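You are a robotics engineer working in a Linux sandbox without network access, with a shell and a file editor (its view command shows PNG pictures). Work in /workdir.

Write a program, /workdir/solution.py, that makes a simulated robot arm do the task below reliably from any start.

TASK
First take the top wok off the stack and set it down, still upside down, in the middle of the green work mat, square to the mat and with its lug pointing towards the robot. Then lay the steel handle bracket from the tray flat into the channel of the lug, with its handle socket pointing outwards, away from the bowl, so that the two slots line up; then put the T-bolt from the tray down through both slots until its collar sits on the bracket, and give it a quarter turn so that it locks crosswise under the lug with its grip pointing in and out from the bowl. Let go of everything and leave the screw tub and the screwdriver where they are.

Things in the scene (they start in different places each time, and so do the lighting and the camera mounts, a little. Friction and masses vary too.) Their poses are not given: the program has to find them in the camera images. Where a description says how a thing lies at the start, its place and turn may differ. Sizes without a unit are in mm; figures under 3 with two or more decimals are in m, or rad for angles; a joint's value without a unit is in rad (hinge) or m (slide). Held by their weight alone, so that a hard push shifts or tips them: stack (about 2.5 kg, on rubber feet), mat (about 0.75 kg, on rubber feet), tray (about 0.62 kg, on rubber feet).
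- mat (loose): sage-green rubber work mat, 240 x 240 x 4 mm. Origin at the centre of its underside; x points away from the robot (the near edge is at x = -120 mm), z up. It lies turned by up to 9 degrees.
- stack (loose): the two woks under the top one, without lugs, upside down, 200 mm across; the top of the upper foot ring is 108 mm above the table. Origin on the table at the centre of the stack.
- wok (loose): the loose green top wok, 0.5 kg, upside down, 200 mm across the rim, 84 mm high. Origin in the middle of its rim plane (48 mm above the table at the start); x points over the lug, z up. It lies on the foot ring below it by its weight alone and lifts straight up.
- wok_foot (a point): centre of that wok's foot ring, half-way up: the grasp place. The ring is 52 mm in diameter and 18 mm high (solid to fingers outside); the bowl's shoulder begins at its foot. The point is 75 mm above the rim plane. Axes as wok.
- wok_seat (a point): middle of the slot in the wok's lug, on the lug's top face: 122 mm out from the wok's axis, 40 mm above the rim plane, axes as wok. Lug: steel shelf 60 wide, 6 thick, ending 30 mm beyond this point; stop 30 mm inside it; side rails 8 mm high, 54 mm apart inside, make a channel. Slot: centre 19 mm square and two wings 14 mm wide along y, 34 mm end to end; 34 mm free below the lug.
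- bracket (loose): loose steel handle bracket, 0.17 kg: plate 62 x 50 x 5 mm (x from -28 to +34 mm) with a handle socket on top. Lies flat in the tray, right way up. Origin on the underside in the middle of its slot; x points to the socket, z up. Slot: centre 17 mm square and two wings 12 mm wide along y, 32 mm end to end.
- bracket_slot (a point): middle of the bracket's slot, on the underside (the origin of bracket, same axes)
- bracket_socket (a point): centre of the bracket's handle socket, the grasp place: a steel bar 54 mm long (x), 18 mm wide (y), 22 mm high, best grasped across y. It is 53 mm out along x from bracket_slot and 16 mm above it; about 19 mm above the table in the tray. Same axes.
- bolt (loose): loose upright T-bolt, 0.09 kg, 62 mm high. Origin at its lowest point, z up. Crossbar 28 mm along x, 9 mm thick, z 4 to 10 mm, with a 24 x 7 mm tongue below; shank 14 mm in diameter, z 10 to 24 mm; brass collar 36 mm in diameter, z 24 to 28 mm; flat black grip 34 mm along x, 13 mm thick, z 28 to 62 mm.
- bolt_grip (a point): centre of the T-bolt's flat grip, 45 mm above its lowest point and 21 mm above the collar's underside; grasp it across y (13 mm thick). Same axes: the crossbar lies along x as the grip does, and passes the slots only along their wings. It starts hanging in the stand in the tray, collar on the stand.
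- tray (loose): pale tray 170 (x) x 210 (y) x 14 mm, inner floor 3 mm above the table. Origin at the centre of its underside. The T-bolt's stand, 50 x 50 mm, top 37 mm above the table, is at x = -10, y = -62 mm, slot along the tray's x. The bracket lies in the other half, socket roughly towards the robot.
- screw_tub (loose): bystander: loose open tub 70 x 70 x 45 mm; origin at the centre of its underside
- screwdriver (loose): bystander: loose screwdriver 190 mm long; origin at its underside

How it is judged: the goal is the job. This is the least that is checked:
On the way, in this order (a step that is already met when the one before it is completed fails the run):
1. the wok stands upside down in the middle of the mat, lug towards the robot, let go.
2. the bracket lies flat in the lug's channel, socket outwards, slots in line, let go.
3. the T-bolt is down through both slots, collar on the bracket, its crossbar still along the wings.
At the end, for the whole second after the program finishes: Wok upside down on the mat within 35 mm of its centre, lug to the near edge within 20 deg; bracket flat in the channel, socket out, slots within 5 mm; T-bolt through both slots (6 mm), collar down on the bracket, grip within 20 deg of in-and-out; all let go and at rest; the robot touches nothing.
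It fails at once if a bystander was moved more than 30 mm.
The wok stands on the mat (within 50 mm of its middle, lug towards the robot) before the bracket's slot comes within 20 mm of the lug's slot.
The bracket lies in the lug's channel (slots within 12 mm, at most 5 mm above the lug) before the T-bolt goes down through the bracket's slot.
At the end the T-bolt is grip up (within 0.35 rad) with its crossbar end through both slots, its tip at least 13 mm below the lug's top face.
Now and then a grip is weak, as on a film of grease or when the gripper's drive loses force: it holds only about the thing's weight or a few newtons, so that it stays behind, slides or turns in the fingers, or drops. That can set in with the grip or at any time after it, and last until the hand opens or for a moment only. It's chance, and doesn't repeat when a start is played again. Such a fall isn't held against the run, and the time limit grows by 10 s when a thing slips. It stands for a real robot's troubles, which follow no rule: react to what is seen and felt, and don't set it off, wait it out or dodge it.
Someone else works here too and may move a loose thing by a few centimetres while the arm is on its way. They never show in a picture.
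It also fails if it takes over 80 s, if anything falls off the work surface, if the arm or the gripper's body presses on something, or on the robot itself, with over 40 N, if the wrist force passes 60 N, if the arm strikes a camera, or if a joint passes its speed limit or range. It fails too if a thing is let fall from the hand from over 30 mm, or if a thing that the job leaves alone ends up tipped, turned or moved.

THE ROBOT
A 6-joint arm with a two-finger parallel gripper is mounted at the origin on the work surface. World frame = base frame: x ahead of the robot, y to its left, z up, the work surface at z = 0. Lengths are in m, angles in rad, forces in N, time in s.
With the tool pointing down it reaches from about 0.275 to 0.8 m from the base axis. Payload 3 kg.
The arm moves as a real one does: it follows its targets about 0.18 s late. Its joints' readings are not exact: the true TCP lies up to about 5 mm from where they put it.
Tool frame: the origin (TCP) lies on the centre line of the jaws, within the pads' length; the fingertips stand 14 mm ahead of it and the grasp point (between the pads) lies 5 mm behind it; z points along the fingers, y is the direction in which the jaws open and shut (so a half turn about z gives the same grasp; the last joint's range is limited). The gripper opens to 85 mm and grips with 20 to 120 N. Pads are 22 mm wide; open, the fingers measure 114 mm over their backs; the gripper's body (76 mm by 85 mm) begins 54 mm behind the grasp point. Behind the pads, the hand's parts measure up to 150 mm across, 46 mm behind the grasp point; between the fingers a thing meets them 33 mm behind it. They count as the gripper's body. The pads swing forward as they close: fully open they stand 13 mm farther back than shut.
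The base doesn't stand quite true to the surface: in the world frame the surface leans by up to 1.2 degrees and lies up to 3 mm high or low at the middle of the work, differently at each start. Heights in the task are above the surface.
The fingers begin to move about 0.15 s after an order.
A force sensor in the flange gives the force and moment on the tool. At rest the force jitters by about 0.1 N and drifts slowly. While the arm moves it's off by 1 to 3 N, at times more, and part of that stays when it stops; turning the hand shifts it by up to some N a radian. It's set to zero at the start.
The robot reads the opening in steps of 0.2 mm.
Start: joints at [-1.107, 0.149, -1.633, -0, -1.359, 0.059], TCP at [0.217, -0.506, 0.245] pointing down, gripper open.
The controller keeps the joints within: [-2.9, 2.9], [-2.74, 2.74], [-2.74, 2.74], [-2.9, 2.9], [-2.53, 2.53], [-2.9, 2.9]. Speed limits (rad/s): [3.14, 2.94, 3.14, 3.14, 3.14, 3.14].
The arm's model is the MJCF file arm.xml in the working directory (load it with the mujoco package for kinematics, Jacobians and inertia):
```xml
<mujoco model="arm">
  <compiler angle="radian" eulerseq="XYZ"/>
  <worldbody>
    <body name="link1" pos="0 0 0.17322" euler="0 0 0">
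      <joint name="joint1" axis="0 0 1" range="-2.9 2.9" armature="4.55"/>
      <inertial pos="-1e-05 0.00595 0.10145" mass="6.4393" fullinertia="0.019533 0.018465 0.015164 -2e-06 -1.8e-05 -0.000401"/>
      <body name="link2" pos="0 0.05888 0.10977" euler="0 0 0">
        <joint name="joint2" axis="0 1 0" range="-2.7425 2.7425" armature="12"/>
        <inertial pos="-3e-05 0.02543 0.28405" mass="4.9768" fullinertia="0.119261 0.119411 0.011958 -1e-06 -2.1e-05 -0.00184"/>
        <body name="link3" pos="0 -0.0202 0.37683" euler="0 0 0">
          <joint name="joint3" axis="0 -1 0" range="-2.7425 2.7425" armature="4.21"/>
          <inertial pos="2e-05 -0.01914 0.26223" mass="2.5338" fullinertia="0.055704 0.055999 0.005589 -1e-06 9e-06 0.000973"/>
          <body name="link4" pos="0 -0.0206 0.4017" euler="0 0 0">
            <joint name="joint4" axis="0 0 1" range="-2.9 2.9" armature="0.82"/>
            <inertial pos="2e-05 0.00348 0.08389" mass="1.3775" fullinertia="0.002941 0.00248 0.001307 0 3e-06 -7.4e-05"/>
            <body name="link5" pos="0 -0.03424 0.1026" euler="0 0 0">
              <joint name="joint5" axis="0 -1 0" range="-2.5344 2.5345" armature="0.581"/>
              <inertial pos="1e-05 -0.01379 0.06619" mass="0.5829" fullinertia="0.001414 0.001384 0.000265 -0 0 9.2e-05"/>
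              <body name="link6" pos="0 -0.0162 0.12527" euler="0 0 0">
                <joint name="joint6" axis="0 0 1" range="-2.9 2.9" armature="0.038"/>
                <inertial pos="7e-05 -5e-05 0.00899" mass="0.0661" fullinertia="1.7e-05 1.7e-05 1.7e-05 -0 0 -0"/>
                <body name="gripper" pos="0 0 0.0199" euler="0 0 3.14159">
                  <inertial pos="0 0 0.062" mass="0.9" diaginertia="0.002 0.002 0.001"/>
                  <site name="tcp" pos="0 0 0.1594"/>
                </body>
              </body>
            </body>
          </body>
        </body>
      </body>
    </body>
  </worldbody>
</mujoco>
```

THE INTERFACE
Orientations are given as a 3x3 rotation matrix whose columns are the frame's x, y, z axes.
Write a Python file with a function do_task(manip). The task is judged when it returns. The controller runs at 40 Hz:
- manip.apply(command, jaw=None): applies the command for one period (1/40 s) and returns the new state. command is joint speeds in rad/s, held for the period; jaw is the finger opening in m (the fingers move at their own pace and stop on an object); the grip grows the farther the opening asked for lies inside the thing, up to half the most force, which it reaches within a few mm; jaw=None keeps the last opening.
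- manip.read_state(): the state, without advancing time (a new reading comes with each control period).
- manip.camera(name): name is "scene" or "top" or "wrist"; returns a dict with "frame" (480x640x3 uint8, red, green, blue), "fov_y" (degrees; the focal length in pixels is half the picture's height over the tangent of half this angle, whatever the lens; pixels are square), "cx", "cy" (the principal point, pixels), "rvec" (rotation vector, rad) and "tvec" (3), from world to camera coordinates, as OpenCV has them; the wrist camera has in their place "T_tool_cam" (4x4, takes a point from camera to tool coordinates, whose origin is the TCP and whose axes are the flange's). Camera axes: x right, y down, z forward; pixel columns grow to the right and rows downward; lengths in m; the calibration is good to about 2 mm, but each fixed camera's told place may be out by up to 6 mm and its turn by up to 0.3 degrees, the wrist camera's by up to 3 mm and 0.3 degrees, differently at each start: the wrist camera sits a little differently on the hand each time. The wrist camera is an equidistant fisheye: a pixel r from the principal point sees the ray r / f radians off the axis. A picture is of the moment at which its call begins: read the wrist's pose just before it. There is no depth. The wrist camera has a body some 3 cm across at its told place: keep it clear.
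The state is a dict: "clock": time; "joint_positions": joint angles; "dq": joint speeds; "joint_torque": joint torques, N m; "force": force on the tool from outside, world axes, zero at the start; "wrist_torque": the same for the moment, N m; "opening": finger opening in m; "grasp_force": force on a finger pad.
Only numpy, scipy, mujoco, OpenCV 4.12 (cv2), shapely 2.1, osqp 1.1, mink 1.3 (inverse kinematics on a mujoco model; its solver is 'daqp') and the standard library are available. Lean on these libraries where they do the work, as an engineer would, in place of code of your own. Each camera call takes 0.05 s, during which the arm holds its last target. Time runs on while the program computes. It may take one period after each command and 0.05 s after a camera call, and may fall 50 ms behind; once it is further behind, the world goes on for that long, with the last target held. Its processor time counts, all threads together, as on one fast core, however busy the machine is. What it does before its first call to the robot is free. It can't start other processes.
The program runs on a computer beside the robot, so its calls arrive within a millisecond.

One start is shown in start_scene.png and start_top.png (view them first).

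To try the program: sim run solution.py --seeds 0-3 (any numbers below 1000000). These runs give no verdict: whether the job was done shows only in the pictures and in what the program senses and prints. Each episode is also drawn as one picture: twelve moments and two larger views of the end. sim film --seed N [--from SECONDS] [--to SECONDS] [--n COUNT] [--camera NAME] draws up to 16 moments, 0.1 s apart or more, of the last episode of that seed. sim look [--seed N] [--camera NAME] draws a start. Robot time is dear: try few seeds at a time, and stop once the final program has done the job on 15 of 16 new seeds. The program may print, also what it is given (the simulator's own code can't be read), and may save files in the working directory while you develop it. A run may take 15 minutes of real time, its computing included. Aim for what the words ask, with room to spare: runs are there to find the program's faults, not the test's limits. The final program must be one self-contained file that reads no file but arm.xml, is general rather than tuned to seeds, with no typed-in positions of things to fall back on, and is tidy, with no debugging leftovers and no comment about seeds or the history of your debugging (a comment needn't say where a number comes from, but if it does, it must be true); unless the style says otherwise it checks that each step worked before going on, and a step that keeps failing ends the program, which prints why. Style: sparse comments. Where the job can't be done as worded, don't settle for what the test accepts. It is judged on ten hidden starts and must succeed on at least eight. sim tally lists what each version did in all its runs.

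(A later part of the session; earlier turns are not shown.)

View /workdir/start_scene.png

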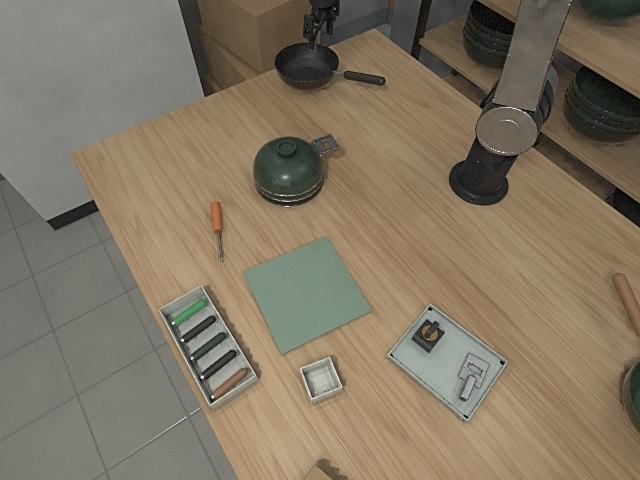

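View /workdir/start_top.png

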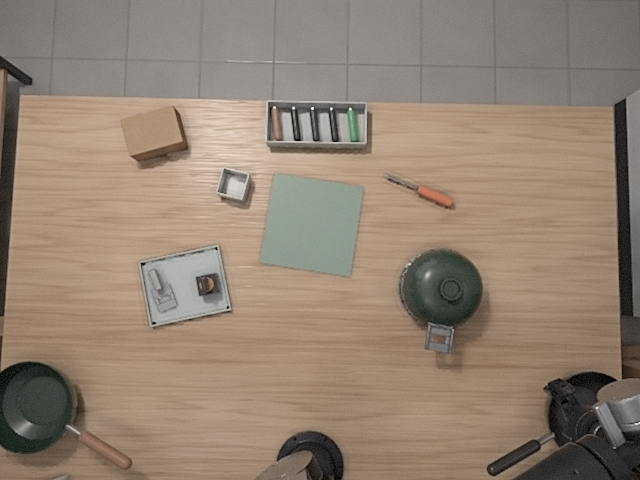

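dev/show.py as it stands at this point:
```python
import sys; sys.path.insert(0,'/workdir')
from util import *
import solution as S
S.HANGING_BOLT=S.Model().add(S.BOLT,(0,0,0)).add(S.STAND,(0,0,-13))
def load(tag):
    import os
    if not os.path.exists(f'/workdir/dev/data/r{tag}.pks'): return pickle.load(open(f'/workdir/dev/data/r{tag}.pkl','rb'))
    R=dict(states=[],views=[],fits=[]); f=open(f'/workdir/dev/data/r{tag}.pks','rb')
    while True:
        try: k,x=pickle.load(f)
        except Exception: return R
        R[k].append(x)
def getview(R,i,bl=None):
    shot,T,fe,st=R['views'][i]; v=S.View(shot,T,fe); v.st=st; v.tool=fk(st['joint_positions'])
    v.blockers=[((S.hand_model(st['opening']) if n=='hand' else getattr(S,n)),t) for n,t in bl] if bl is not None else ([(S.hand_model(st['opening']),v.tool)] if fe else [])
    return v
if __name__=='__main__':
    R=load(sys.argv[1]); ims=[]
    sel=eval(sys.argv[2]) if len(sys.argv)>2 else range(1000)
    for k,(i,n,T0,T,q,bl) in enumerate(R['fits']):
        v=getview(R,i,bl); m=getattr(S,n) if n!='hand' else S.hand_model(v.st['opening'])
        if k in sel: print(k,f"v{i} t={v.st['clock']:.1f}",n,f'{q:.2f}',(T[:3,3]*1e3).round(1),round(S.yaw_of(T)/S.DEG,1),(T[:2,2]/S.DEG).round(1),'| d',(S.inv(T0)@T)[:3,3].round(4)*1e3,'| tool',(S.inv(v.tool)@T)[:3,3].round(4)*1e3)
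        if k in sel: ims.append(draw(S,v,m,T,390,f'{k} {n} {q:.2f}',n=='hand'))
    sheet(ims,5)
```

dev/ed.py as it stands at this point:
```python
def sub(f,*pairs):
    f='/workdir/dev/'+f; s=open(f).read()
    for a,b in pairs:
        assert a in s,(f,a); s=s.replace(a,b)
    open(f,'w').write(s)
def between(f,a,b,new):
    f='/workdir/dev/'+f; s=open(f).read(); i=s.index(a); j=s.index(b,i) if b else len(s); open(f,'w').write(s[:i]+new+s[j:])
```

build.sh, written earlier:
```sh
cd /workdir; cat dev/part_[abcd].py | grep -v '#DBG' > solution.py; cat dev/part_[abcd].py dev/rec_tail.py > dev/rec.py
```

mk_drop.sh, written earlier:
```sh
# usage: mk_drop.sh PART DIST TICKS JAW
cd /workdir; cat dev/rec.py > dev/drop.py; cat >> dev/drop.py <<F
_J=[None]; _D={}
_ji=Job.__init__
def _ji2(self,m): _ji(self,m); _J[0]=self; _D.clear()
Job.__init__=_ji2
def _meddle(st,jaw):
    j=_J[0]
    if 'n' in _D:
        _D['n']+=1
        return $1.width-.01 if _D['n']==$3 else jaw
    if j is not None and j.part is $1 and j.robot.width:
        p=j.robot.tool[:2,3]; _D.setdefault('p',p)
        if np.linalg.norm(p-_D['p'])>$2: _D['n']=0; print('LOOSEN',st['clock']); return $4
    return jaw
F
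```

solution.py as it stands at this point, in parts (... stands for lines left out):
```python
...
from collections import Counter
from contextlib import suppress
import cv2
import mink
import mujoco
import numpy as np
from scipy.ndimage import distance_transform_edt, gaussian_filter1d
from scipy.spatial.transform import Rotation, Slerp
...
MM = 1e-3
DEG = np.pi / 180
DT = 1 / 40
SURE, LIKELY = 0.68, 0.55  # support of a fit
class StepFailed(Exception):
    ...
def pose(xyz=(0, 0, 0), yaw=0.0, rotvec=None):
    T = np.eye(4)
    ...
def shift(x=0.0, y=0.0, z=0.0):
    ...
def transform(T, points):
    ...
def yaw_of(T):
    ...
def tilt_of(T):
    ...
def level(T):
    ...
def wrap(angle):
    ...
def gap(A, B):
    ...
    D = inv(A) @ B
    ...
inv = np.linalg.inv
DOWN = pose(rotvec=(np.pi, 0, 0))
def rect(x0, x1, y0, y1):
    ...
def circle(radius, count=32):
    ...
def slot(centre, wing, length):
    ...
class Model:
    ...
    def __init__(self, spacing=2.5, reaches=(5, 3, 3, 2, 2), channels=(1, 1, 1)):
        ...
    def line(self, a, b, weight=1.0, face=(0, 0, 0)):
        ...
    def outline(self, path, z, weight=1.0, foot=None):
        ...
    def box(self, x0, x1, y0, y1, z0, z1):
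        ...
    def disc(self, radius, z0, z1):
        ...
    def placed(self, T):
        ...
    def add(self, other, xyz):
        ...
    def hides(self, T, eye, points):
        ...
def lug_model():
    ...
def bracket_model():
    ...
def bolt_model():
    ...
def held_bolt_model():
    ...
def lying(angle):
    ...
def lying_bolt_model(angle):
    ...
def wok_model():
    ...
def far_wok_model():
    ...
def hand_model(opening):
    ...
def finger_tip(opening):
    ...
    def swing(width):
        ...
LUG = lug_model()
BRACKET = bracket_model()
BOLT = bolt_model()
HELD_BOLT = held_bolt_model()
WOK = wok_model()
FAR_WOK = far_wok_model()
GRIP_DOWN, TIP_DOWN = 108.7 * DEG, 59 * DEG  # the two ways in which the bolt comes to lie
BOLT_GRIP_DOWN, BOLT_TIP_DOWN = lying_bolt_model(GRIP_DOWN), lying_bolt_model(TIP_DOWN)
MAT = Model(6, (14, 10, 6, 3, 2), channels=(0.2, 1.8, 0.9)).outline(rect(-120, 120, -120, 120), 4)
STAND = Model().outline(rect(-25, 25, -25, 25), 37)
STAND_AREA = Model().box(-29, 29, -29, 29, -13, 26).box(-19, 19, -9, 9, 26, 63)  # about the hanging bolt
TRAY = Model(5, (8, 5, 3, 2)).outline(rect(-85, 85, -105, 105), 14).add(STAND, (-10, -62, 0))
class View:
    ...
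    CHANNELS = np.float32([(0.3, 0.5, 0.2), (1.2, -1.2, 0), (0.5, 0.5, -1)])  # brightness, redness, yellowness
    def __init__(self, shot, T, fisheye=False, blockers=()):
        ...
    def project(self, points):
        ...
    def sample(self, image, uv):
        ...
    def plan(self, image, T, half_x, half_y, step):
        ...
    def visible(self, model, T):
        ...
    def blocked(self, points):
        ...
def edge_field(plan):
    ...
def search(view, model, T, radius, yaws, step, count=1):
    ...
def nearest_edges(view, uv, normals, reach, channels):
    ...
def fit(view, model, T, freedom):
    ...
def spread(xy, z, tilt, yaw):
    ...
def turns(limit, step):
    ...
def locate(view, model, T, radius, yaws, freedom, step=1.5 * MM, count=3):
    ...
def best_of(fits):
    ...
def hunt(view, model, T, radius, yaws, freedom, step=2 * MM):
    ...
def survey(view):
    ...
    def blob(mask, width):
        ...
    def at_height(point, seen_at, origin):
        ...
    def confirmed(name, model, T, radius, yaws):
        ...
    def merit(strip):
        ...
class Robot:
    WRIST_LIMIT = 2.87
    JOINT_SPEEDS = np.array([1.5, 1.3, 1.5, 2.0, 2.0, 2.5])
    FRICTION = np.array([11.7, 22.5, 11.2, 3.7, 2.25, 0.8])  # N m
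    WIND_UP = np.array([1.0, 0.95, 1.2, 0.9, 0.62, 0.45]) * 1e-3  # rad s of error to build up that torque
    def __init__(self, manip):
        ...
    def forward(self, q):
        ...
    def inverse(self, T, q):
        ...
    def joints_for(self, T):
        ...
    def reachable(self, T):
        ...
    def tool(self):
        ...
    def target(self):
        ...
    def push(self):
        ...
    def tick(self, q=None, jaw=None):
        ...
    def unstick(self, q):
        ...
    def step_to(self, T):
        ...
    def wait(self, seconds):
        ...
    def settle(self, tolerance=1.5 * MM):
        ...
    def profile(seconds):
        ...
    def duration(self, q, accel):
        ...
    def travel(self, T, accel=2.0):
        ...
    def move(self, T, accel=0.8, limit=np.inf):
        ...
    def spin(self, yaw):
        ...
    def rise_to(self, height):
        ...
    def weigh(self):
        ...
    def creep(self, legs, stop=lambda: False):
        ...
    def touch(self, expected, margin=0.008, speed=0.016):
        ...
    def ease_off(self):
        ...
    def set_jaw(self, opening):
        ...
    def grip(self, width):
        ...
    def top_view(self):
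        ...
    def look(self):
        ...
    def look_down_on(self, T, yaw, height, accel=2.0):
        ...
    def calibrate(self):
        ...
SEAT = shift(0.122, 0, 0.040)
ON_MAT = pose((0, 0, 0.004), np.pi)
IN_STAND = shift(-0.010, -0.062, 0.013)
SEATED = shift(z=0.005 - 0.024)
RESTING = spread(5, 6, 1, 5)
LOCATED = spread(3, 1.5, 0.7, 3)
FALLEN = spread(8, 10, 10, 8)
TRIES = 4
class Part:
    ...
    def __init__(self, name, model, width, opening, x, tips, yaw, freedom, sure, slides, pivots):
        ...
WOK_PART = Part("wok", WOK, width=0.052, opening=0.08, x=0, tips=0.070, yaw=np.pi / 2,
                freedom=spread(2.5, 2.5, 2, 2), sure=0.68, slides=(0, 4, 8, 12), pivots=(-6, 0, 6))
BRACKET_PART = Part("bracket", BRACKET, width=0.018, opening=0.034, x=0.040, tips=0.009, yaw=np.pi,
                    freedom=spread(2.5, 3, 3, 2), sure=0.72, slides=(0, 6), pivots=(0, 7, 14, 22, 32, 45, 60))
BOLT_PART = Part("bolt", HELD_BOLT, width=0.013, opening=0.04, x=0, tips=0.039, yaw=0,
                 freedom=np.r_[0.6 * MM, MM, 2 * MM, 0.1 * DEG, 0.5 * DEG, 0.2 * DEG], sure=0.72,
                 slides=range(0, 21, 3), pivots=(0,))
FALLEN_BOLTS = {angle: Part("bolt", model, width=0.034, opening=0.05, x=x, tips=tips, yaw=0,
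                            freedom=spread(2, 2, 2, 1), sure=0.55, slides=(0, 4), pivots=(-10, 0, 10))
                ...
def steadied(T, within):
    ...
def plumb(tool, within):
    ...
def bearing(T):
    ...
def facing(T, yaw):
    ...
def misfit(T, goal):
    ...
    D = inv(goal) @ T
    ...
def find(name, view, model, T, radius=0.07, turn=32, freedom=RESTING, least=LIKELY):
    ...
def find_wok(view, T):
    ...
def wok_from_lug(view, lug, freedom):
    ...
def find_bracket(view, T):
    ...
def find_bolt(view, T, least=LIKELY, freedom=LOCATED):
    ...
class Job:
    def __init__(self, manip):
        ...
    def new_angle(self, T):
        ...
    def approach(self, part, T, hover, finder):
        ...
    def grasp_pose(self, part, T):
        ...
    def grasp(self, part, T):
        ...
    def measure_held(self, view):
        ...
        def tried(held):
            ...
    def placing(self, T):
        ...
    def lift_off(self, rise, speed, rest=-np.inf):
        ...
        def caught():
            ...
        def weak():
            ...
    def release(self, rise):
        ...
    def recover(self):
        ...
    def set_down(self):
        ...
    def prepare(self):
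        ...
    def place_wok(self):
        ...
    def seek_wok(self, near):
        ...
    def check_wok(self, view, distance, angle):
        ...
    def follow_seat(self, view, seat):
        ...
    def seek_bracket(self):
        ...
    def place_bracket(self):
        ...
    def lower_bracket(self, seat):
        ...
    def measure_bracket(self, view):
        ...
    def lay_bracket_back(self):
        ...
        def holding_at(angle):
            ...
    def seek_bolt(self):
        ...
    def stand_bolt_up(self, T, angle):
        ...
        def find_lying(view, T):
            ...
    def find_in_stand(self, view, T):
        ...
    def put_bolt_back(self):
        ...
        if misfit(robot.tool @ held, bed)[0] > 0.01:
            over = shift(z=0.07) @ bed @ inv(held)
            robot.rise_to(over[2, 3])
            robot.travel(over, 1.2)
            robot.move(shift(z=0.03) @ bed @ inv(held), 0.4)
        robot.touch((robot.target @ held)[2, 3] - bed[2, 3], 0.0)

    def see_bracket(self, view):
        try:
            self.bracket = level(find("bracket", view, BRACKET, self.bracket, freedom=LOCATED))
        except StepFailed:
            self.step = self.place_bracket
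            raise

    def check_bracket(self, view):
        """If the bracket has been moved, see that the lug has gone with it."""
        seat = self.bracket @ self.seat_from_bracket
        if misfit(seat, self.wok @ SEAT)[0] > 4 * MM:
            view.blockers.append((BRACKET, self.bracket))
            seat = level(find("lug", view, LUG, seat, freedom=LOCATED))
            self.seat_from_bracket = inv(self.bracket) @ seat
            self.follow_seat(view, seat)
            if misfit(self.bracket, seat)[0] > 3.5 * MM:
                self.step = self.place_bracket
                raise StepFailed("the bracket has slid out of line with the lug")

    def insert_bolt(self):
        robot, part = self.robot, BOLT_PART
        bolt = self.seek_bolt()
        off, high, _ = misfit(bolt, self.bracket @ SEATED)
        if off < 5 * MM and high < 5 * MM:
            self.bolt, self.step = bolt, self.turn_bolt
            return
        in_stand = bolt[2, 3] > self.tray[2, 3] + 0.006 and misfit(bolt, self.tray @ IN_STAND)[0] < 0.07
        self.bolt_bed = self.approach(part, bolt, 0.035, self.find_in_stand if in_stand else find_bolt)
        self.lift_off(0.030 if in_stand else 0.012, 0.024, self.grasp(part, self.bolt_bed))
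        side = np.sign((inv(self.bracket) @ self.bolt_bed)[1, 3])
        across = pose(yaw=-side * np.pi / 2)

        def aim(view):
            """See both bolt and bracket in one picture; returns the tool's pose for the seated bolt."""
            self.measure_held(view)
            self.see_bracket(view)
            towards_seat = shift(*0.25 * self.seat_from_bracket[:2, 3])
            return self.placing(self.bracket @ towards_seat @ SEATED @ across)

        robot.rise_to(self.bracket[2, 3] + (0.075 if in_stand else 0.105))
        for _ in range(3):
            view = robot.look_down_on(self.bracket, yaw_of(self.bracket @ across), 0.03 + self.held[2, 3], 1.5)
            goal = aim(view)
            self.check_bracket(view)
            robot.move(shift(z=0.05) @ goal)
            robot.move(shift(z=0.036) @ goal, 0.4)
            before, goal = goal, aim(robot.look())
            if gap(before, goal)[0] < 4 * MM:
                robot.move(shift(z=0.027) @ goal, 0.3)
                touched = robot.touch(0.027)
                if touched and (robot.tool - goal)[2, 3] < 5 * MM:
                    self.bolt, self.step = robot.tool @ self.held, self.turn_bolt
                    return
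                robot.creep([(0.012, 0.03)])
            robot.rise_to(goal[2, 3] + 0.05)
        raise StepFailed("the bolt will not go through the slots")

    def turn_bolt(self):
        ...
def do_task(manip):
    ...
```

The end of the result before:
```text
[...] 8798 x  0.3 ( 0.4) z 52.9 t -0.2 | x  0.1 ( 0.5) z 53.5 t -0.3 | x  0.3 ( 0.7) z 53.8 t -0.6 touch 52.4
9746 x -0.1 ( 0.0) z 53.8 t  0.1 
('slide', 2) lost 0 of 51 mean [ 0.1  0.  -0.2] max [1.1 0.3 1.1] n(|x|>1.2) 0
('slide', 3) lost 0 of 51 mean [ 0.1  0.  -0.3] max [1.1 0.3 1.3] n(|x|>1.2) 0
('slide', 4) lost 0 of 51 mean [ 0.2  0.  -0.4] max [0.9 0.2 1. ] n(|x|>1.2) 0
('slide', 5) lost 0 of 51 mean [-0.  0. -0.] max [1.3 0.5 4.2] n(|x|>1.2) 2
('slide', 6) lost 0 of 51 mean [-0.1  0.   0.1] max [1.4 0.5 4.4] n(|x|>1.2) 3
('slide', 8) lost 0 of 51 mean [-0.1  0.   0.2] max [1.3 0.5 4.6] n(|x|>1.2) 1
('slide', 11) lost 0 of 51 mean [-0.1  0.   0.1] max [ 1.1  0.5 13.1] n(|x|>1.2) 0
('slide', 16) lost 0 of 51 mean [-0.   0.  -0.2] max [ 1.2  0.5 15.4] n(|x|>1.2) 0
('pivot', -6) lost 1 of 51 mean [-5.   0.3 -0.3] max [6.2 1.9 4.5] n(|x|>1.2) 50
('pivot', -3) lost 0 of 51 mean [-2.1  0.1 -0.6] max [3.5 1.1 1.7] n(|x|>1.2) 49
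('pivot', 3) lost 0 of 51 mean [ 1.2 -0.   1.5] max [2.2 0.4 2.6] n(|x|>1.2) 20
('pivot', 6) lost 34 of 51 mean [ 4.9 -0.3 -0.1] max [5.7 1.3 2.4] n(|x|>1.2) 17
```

```bash
cd /workdir/dev && cat > t14.py <<'E'
from show import *
import glob,types
MM,DEG=S.MM,S.DEG
V=[]
for f in sorted(glob.glob('data/r*.pks')):
    R=load(f[6:10]); seen=set(); run=[]
    for i,n,T0,T,q,bl in R['fits']:
        if n in('BOLT','HELD_BOLT') and R['views'][i][3]['opening']<.014 and i not in seen and len(seen)<3:
            seen.add(i); run.append(getview(R,i,[b for b in bl if b[0]=='hand']))
    if len(run)==3: V.append(run)
def measure(part,v,held):
    j=S.Job.__new__(S.Job); j.part=part; j.held=held; j.robot=types.SimpleNamespace(tool=v.tool); nb=len(v.blockers)
    try: j.measure_held(v)
    except S.StepFailed: return None
    del v.blockers[nb:]; return j.held
ref=[]
for run in V:
    h=S.inv(S.BOLT_PART.grasp)
    for v in run: h=measure(S.BOLT_PART,v,h)
    ref.append(h)
for fx,th,piv in ((.6,.5,(0,)),(.8,1.2,(0,)),(.8,1.2,(-5,0,5)),(1.2,2,(-5,0,5))):
    part=S.Part("bolt",S.HELD_BOLT,.013,.04,0,.039,0,np.r_[fx*MM,MM,2*MM,.1*DEG,th*DEG,.2*DEG],.72,range(0,21,4) if len(piv)>1 else range(0,21,3),piv)
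    print(fx,th,piv)
    for s,a in ((0,0),(4,0),(7,0),(12,0),(0,3),(0,-3),(4,3),(4,-3),(5,6),(5,-6)):
        e=[]; t=time.time()
        for run,r in zip(V,ref):
            h=S.pose(rotvec=(0,a*DEG,0))@S.shift(z=-s*MM)@r
            for v in run[1:]:
                if h is not None: h=measure(part,v,h)
            e.append(np.r_[(h-r)[[0,2],3]*1e3,(h-r)[0,2]/DEG] if h is not None else [np.nan]*3)
        e=np.array(e); print('  ',s,a,'lost',np.isnan(e[:,0]).sum(),'mean',np.nanmean(e,0).round(1),'max',np.nanmax(abs(e),0).round(1),'n>1.2',(abs(e[:,0])>1.2).sum(),'/',len(e),round((time.time()-t)/len(e),2))
E
python t14.py
```

```text
0.6 0.5 (0,)
   0 0 lost 0 mean [ 0.   0.2 -0.2] max [0.5 0.5 0.6] n>1.2 0 / 15 0.01
   4 0 lost 0 mean [ 0.1 -0.1 -0. ] max [0.6 0.9 0.6] n>1.2 0 / 15 0.01
   7 0 lost 0 mean [ 0.   0.3 -0.3] max [0.8 1.1 0.6] n>1.2 0 / 15 0.07
   12 0 lost 0 mean [-0.   0.4 -0.3] max [0.5 1.1 0.7] n>1.2 0 / 15 0.09
   0 3 lost 0 mean [ 0.4  2.2 -2.4] max [1.  3.  2.7] n>1.2 0 / 15 0.07
   0 -3 lost 0 mean [-1.8 -1.2  3. ] max [2.3 2.1 3.2] n>1.2 14 / 15 0.02
   4 3 lost 0 mean [ 0.3  2.3 -2.4] max [1.  3.  2.8] n>1.2 0 / 15 0.08
   4 -3 lost 0 mean [-1.7 -1.6  3.1] max [2.4 2.1 3.4] n>1.2 14 / 15 0.04
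   5 6 lost 10 mean [ 2.2  3.5 -5.8] max [2.4 3.7 5.9] n>1.2 5 / 15 0.1
   5 -6 lost 0 mean [-3.  -3.   5.6] max [5.  4.3 6.2] n>1.2 15 / 15 0.07
0.8 1.2 (0,)
   0 0 lost 0 mean [-0.   0.4 -0.3] max [1.6 1.5 3. ] n>1.2 1 / 15 0.01
   4 0 lost 0 mean [-0.2 -0.5  0.6] max [1.8 2.6 3.7] n>1.2 3 / 15 0.01
   7 0 lost 0 mean [-0.1  0.6 -0.4] max [2.5 2.6 2.2] n>1.2 2 / 15 0.08
   12 0 lost 0 mean [-0.1  0.8 -0.5] max [1.3 3.7 4.4] n>1.2 1 / 15 0.09
   0 3 lost 0 mean [ 0.1  0.8 -0.7] max [0.9 1.5 2.1] n>1.2 0 / 15 0.01
   0 -3 lost 0 mean [-1.5 -1.4  2.8] max [2.8 2.6 3.9] n>1.2 12 / 15 0.01
   4 3 lost 0 mean [ 0.1  0.3 -0.5] max [1.  2.8 2.3] n>1.2 0 / 15 0.02
   4 -3 lost 0 mean [-1.6 -2.8  4. ] max [2.4 3.9 4.7] n>1.2 14 / 15 0.02
   5 6 lost 0 mean [ 0.4  3.1 -3.2] max [2.  6.3 6.8] n>1.2 4 / 15 0.09
   5 -6 lost 0 mean [-2.9 -3.6  5.9] max [6.2 5.  8.4] n>1.2 15 / 15 0.05
0.8 1.2 (-5, 0, 5)
   0 0 lost 0 mean [-0.   0.4 -0.3] max [1.6 1.5 3. ] n>1.2 1 / 15 0.01
   4 0 lost 0 mean [-0.2 -0.4  0.6] max [1.8 3.1 3.7] n>1.2 3 / 15 0.02
   7 0 lost 0 mean [-0.6 -1.7  1.9] max [1.7 4.4 5.3] n>1.2 8 / 15 0.23
   12 0 lost 0 mean [-0.9 -2.   2.5] max [2.1 4.7 5.5] n>1.2 8 / 15 0.3
   0 3 lost 0 mean [ 0.1  0.8 -0.7] max [0.9 1.5 2.1] n>1.2 0 / 15 0.01
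   0 -3 lost 0 mean [-1.4 -1.1  2.5] max [2.8 2.6 3.9] n>1.2 11 / 15 0.02
   4 3 lost 0 mean [ 0.1  0.3 -0.5] max [1.  2.5 2.1] n>1.2 0 / 15 0.02
   4 -3 lost 0 mean [-1.6 -2.8  4. ] max [2.4 3.9 4.7] n>1.2 14 / 15 0.02
   5 6 lost 0 mean [-0.1  0.5 -0.4] max [1.4 3.  3.9] n>1.2 2 / 15 0.24
   5 -6 lost 0 mean [-2.  -1.9  3.6] max [6.2 3.9 8.4] n>1.2 9 / 15 0.14
1.2 2 (-5, 0, 5)
   0 0 lost 0 mean [-0.2  0.2  0. ] max [1.8 3.1 4.4] n>1.2 2 / 15 0.01
   4 0 lost 0 mean [-0.8 -1.8  2.3] max [1.7 4.5 5. ] n>1.2 8 / 15 0.04
   7 0 lost 0 mean [-0.9 -2.1  2.5] max [1.8 6.2 6.7] n>1.2 8 / 15 0.24
   12 0 lost 0 mean [-0.8 -2.3  2.7] max [ 3.   9.7 10.5] n>1.2 7 / 15 0.32
   0 3 lost 0 mean [-0.2  0.4 -0.1] max [1.4 2.3 3.4] n>1.2 2 / 15 0.01
   0 -3 lost 0 mean [-1.4 -2.3  3.3] max [2.3 4.2 5. ] n>1.2 12 / 15 0.04
   4 3 lost 0 mean [-0.3 -0.5  0.6] max [1.5 4.2 4.7] n>1.2 3 / 15 0.03
   4 -3 lost 0 mean [-1.5 -4.   4.8] max [2.7 5.7 6.5] n>1.2 14 / 15 0.03
   5 6 lost 0 mean [-0.2  0.3 -0.1] max [1.4 4.5 4.9] n>1.2 3 / 15 0.24
   5 -6 lost 0 mean [-2.4 -3.2  5. ] max [5.6 6.  9.2] n>1.2 12 / 15 0.12
```

```bash
cd /workdir/dev && python - <<'E'
from ed import *
between('part_d.py','        def aim(view):','        raise StepFailed("the bolt will not go through the slots")','''        nudges = [0, -1.8 * MM, 1.8 * MM]  # along the crossbar, for a slight lean of the bolt can't be seen

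        def aim():
            towards_seat = shift(*0.25 * self.seat_from_bracket[:2, 3])
            return self.placing(self.bracket @ towards_seat @ SEATED @ across @ shift(nudges[0]))

        robot.rise_to(self.bracket[2, 3] + (0.075 if in_stand else 0.105))
        for _ in range(3):
            view = robot.look_down_on(self.bracket, yaw_of(self.bracket @ across), 0.03 + self.held[2, 3], 1.5)
            self.measure_held(view)
            self.check_bracket(view)
            robot.move(shift(z=0.05) @ aim())
            robot.move(shift(z=0.036) @ aim(), 0.4)
            view = robot.look()
            self.measure_held(view)
            seen, support = fit(view, BRACKET, self.bracket, spread(1.5, 1, 0.3, 0.7))
            print("bolt aim", (seen - self.bracket)[:3, 3] / MM, round(support, 2), "held", self.held[:3, 3] / MM)  #DBG
            if support > 0.4 and misfit(seen, self.bracket)[0] < 3 * MM:
                self.bracket = shift(*0.6 * (seen - self.bracket)[:3, 3]) @ self.bracket
                robot.move(shift(z=0.027) @ aim(), 0.3, limit=6)
                touched = robot.touch(0.027, 0.014)
                print("bolt at touch", touched, (robot.tool - aim())[:3, 3] / MM)  #DBG
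                if touched and (robot.tool - aim())[2, 3] < 7 * MM:
                    self.bolt, self.step = robot.tool @ self.held, self.turn_bolt
                    return
                robot.creep([(0.012, 0.03)])
                nudges.append(nudges.pop(0))
            robot.rise_to(aim()[2, 3] + 0.05)
''')
between('part_d.py','    def see_bracket(self, view):','        seat = self.bracket @ self.seat_from_bracket\n','''    def check_bracket(self, view):
        """Find the bracket anew; if it has been moved, see that the lug has gone with it."""
        try:
            self.bracket = level(find("bracket", view, BRACKET, self.bracket, freedom=LOCATED))
        except StepFailed:
            self.step = self.place_bracket
            raise
''')
sub('part_d.py',("        across = pose(yaw=-side * np.pi / 2)\n\n        nudges","        across = pose(yaw=-side * np.pi / 2)\n        nudges"))
E
cd ..; sh dev/build.sh; sed -n '/def check_bracket/,/^def do_task/p' solution.py; sed -n '/def measure_held/,/def placing/p' solution.py
```

```text
    def check_bracket(self, view):
        """Find the bracket anew; if it has been moved, see that the lug has gone with it."""
        try:
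            self.bracket = level(find("bracket", view, BRACKET, self.bracket, freedom=LOCATED))
        except StepFailed:
            self.step = self.place_bracket
            raise
        seat = self.bracket @ self.seat_from_bracket
        if misfit(seat, self.wok @ SEAT)[0] > 4 * MM:
            view.blockers.append((BRACKET, self.bracket))
            seat = level(find("lug", view, LUG, seat, freedom=LOCATED))
            self.seat_from_bracket = inv(self.bracket) @ seat
            self.follow_seat(view, seat)
            if misfit(self.bracket, seat)[0] > 3.5 * MM:
                self.step = self.place_bracket
                raise StepFailed("the bracket has slid out of line with the lug")

    def insert_bolt(self):
        robot, part = self.robot, BOLT_PART
        bolt = self.seek_bolt()
        off, high, _ = misfit(bolt, self.bracket @ SEATED)
        if off < 5 * MM and high < 5 * MM:
            self.bolt, self.step = bolt, self.turn_bolt
            return
        in_stand = bolt[2, 3] > self.tray[2, 3] + 0.006 and misfit(bolt, self.tray @ IN_STAND)[0] < 0.07
        self.bolt_bed = self.approach(part, bolt, 0.035, self.find_in_stand if in_stand else find_bolt)
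        self.lift_off(0.030 if in_stand else 0.012, 0.024, self.grasp(part, self.bolt_bed))
        side = np.sign((inv(self.bracket) @ self.bolt_bed)[1, 3])
        across = pose(yaw=-side * np.pi / 2)
        nudges = [0, -1.8 * MM, 1.8 * MM]  # along the crossbar, for a slight lean of the bolt can't be seen

        def aim():
            towards_seat = shift(*0.25 * self.seat_from_bracket[:2, 3])
            return self.placing(self.bracket @ towards_seat @ SEATED @ across @ shift(nudges[0]))

        robot.rise_to(self.bracket[2, 3] + (0.075 if in_stand else 0.105))
        for _ in range(3):
            view = robot.look_down_on(self.bracket, yaw_of(self.bracket @ across), 0.03 + self.held[2, 3], 1.5)
            self.measure_held(view)
            self.check_bracket(view)
            robot.move(shift(z=0.05) @ aim())
            robot.move(shift(z=0.036) @ aim(), 0.4)
            view = robot.look()
            self.measure_held(view)
            seen, support = fit(view, BRACKET, self.bracket, spread(1.5, 1, 0.3, 0.7))
            if support > 0.4 and misfit(seen, self.bracket)[0] < 3 * MM:
                self.bracket = shift(*0.6 * (seen - self.bracket)[:3, 3]) @ self.bracket
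                robot.move(shift(z=0.027) @ aim(), 0.3, limit=6)
                touched = robot.touch(0.027, 0.014)
                if touched and (robot.tool - aim())[2, 3] < 7 * MM:
                    self.bolt, self.step = robot.tool @ self.held, self.turn_bolt
                    return
                robot.creep([(0.012, 0.03)])
                nudges.append(nudges.pop(0))
            robot.rise_to(aim()[2, 3] + 0.05)
        raise StepFailed("the bolt will not go through the slots")

    def turn_bolt(self):
        robot, part = self.robot, BOLT_PART
        if self.part is part and (tilt_of(robot.tool @ DOWN) > 3 * DEG or abs(self.held[0, 3]) > 2 * MM):
            self.release(0.04)
        if self.part is None:
            self.bolt = self.approach(part, facing(self.bolt, bearing(self.bolt)), 0.035, find_bolt)
            self.grasp(part, self.bolt)
        robot.spin(wrap(yaw_of(facing(self.bracket, bearing(self.bracket))) - yaw_of(robot.target)))
        self.bolt = self.release(0.045)
        view = robot.look()
        self.bolt = find_bolt(view, self.bolt)
        view.blockers.append((BOLT, self.bolt))
        self.bracket, support = fit(view, BRACKET, self.bracket, LOCATED)
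        if support < LIKELY:
            self.bracket = find("bracket", view, BRACKET, self.bracket, freedom=LOCATED)
        off, high, turned = misfit(facing(self.bolt, yaw_of(self.bracket)), self.bracket @ SEATED)
        if off > 4.5 * MM or high > 3.5 * MM or turned > 8 * DEG:
            raise StepFailed(f"the bolt is {off / MM:.0f} mm aside, {high / MM:.0f} mm high "
                             f"and {turned / DEG:.0f} degrees off")
        self.step = None


def do_task(manip):
    def measure_held(self, view):
        """Update the held part's pose in the hand; returns how far it has slid and turned since."""
        part, tool, before = self.part, self.robot.tool, self.held

        def tried(held):
            return locate(view, part.model, tool @ held, 2 * part.freedom[0], [0], part.freedom, 0.7 * MM, count=1)

        T, support = fit(view, part.model, tool @ before, part.freedom)
        if support < part.sure:
            slipped = best_of([tried(slip @ before) for slip in part.slips])
            if slipped[1] > support + 0.04:
                T, support = slipped
        unmoved = gap(tool @ before, T)[0] < 1.5 * MM
        if support < part.sure - (0.25 if unmoved else 0.1):
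            self.held = None
            raise StepFailed(f"the {part.name} has turned away in the fingers")
        view.blockers.append((part.model, T))
        self.held = inv(tool) @ T
        return gap(before, self.held)

    def placing(self, T):
```

```bash
cd /workdir/dev && python - <<'E'
from ed import *
sub('part_d.py',("""                if touched and (robot.tool - aim())[2, 3] < 7 * MM:
""","""                early = (robot.tool - aim())[2, 3]
                if touched and early < 7 * MM:
                    self.held = shift(z=early) @ self.held
"""))
E
cd ..; sh dev/build.sh; sh dev/mk_drop.sh BOLT_PART 0.05 4 0.01299 && sim run dev/drop.py --seeds 106 2>&1 | grep -v drawn
```

```text
seed 106: ran (46.91 s, 1.61 s of it while the program computed)
  peaks (forces smoothed over 0.04 s; joint_speed as a share of its limit): {'wrist_N': 27.36, 'joint_speed': 0.74}
  printed:
    rec 7510
    1.0 s, prepare: done
    wok on mat 0.9 0.1
    11.7 s, place_wok: done
    lug at hover [-0.18 -0.32 -0.09] 0.78
    bracket at touch True [-0.72 -0.23  0.48]
    bracket in seat [-0.83 -0.37  0.45] 0.0
    26.1 s, place_bracket: done
    30.2 s, insert_bolt: the grip on the bolt is weak
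    LOOSEN 37.675
    bolt aim [ 0.3   0.13 -0.4 ] 0.66 held [ 0.05 -0.14 53.67]
    bolt at touch True [ 0.52 -0.43 -0.62]
    42.9 s, insert_bolt: done
    bolt final [ 1.95 -1.1   0.84]
    45.6 s, turn_bolt: done
1 run
```

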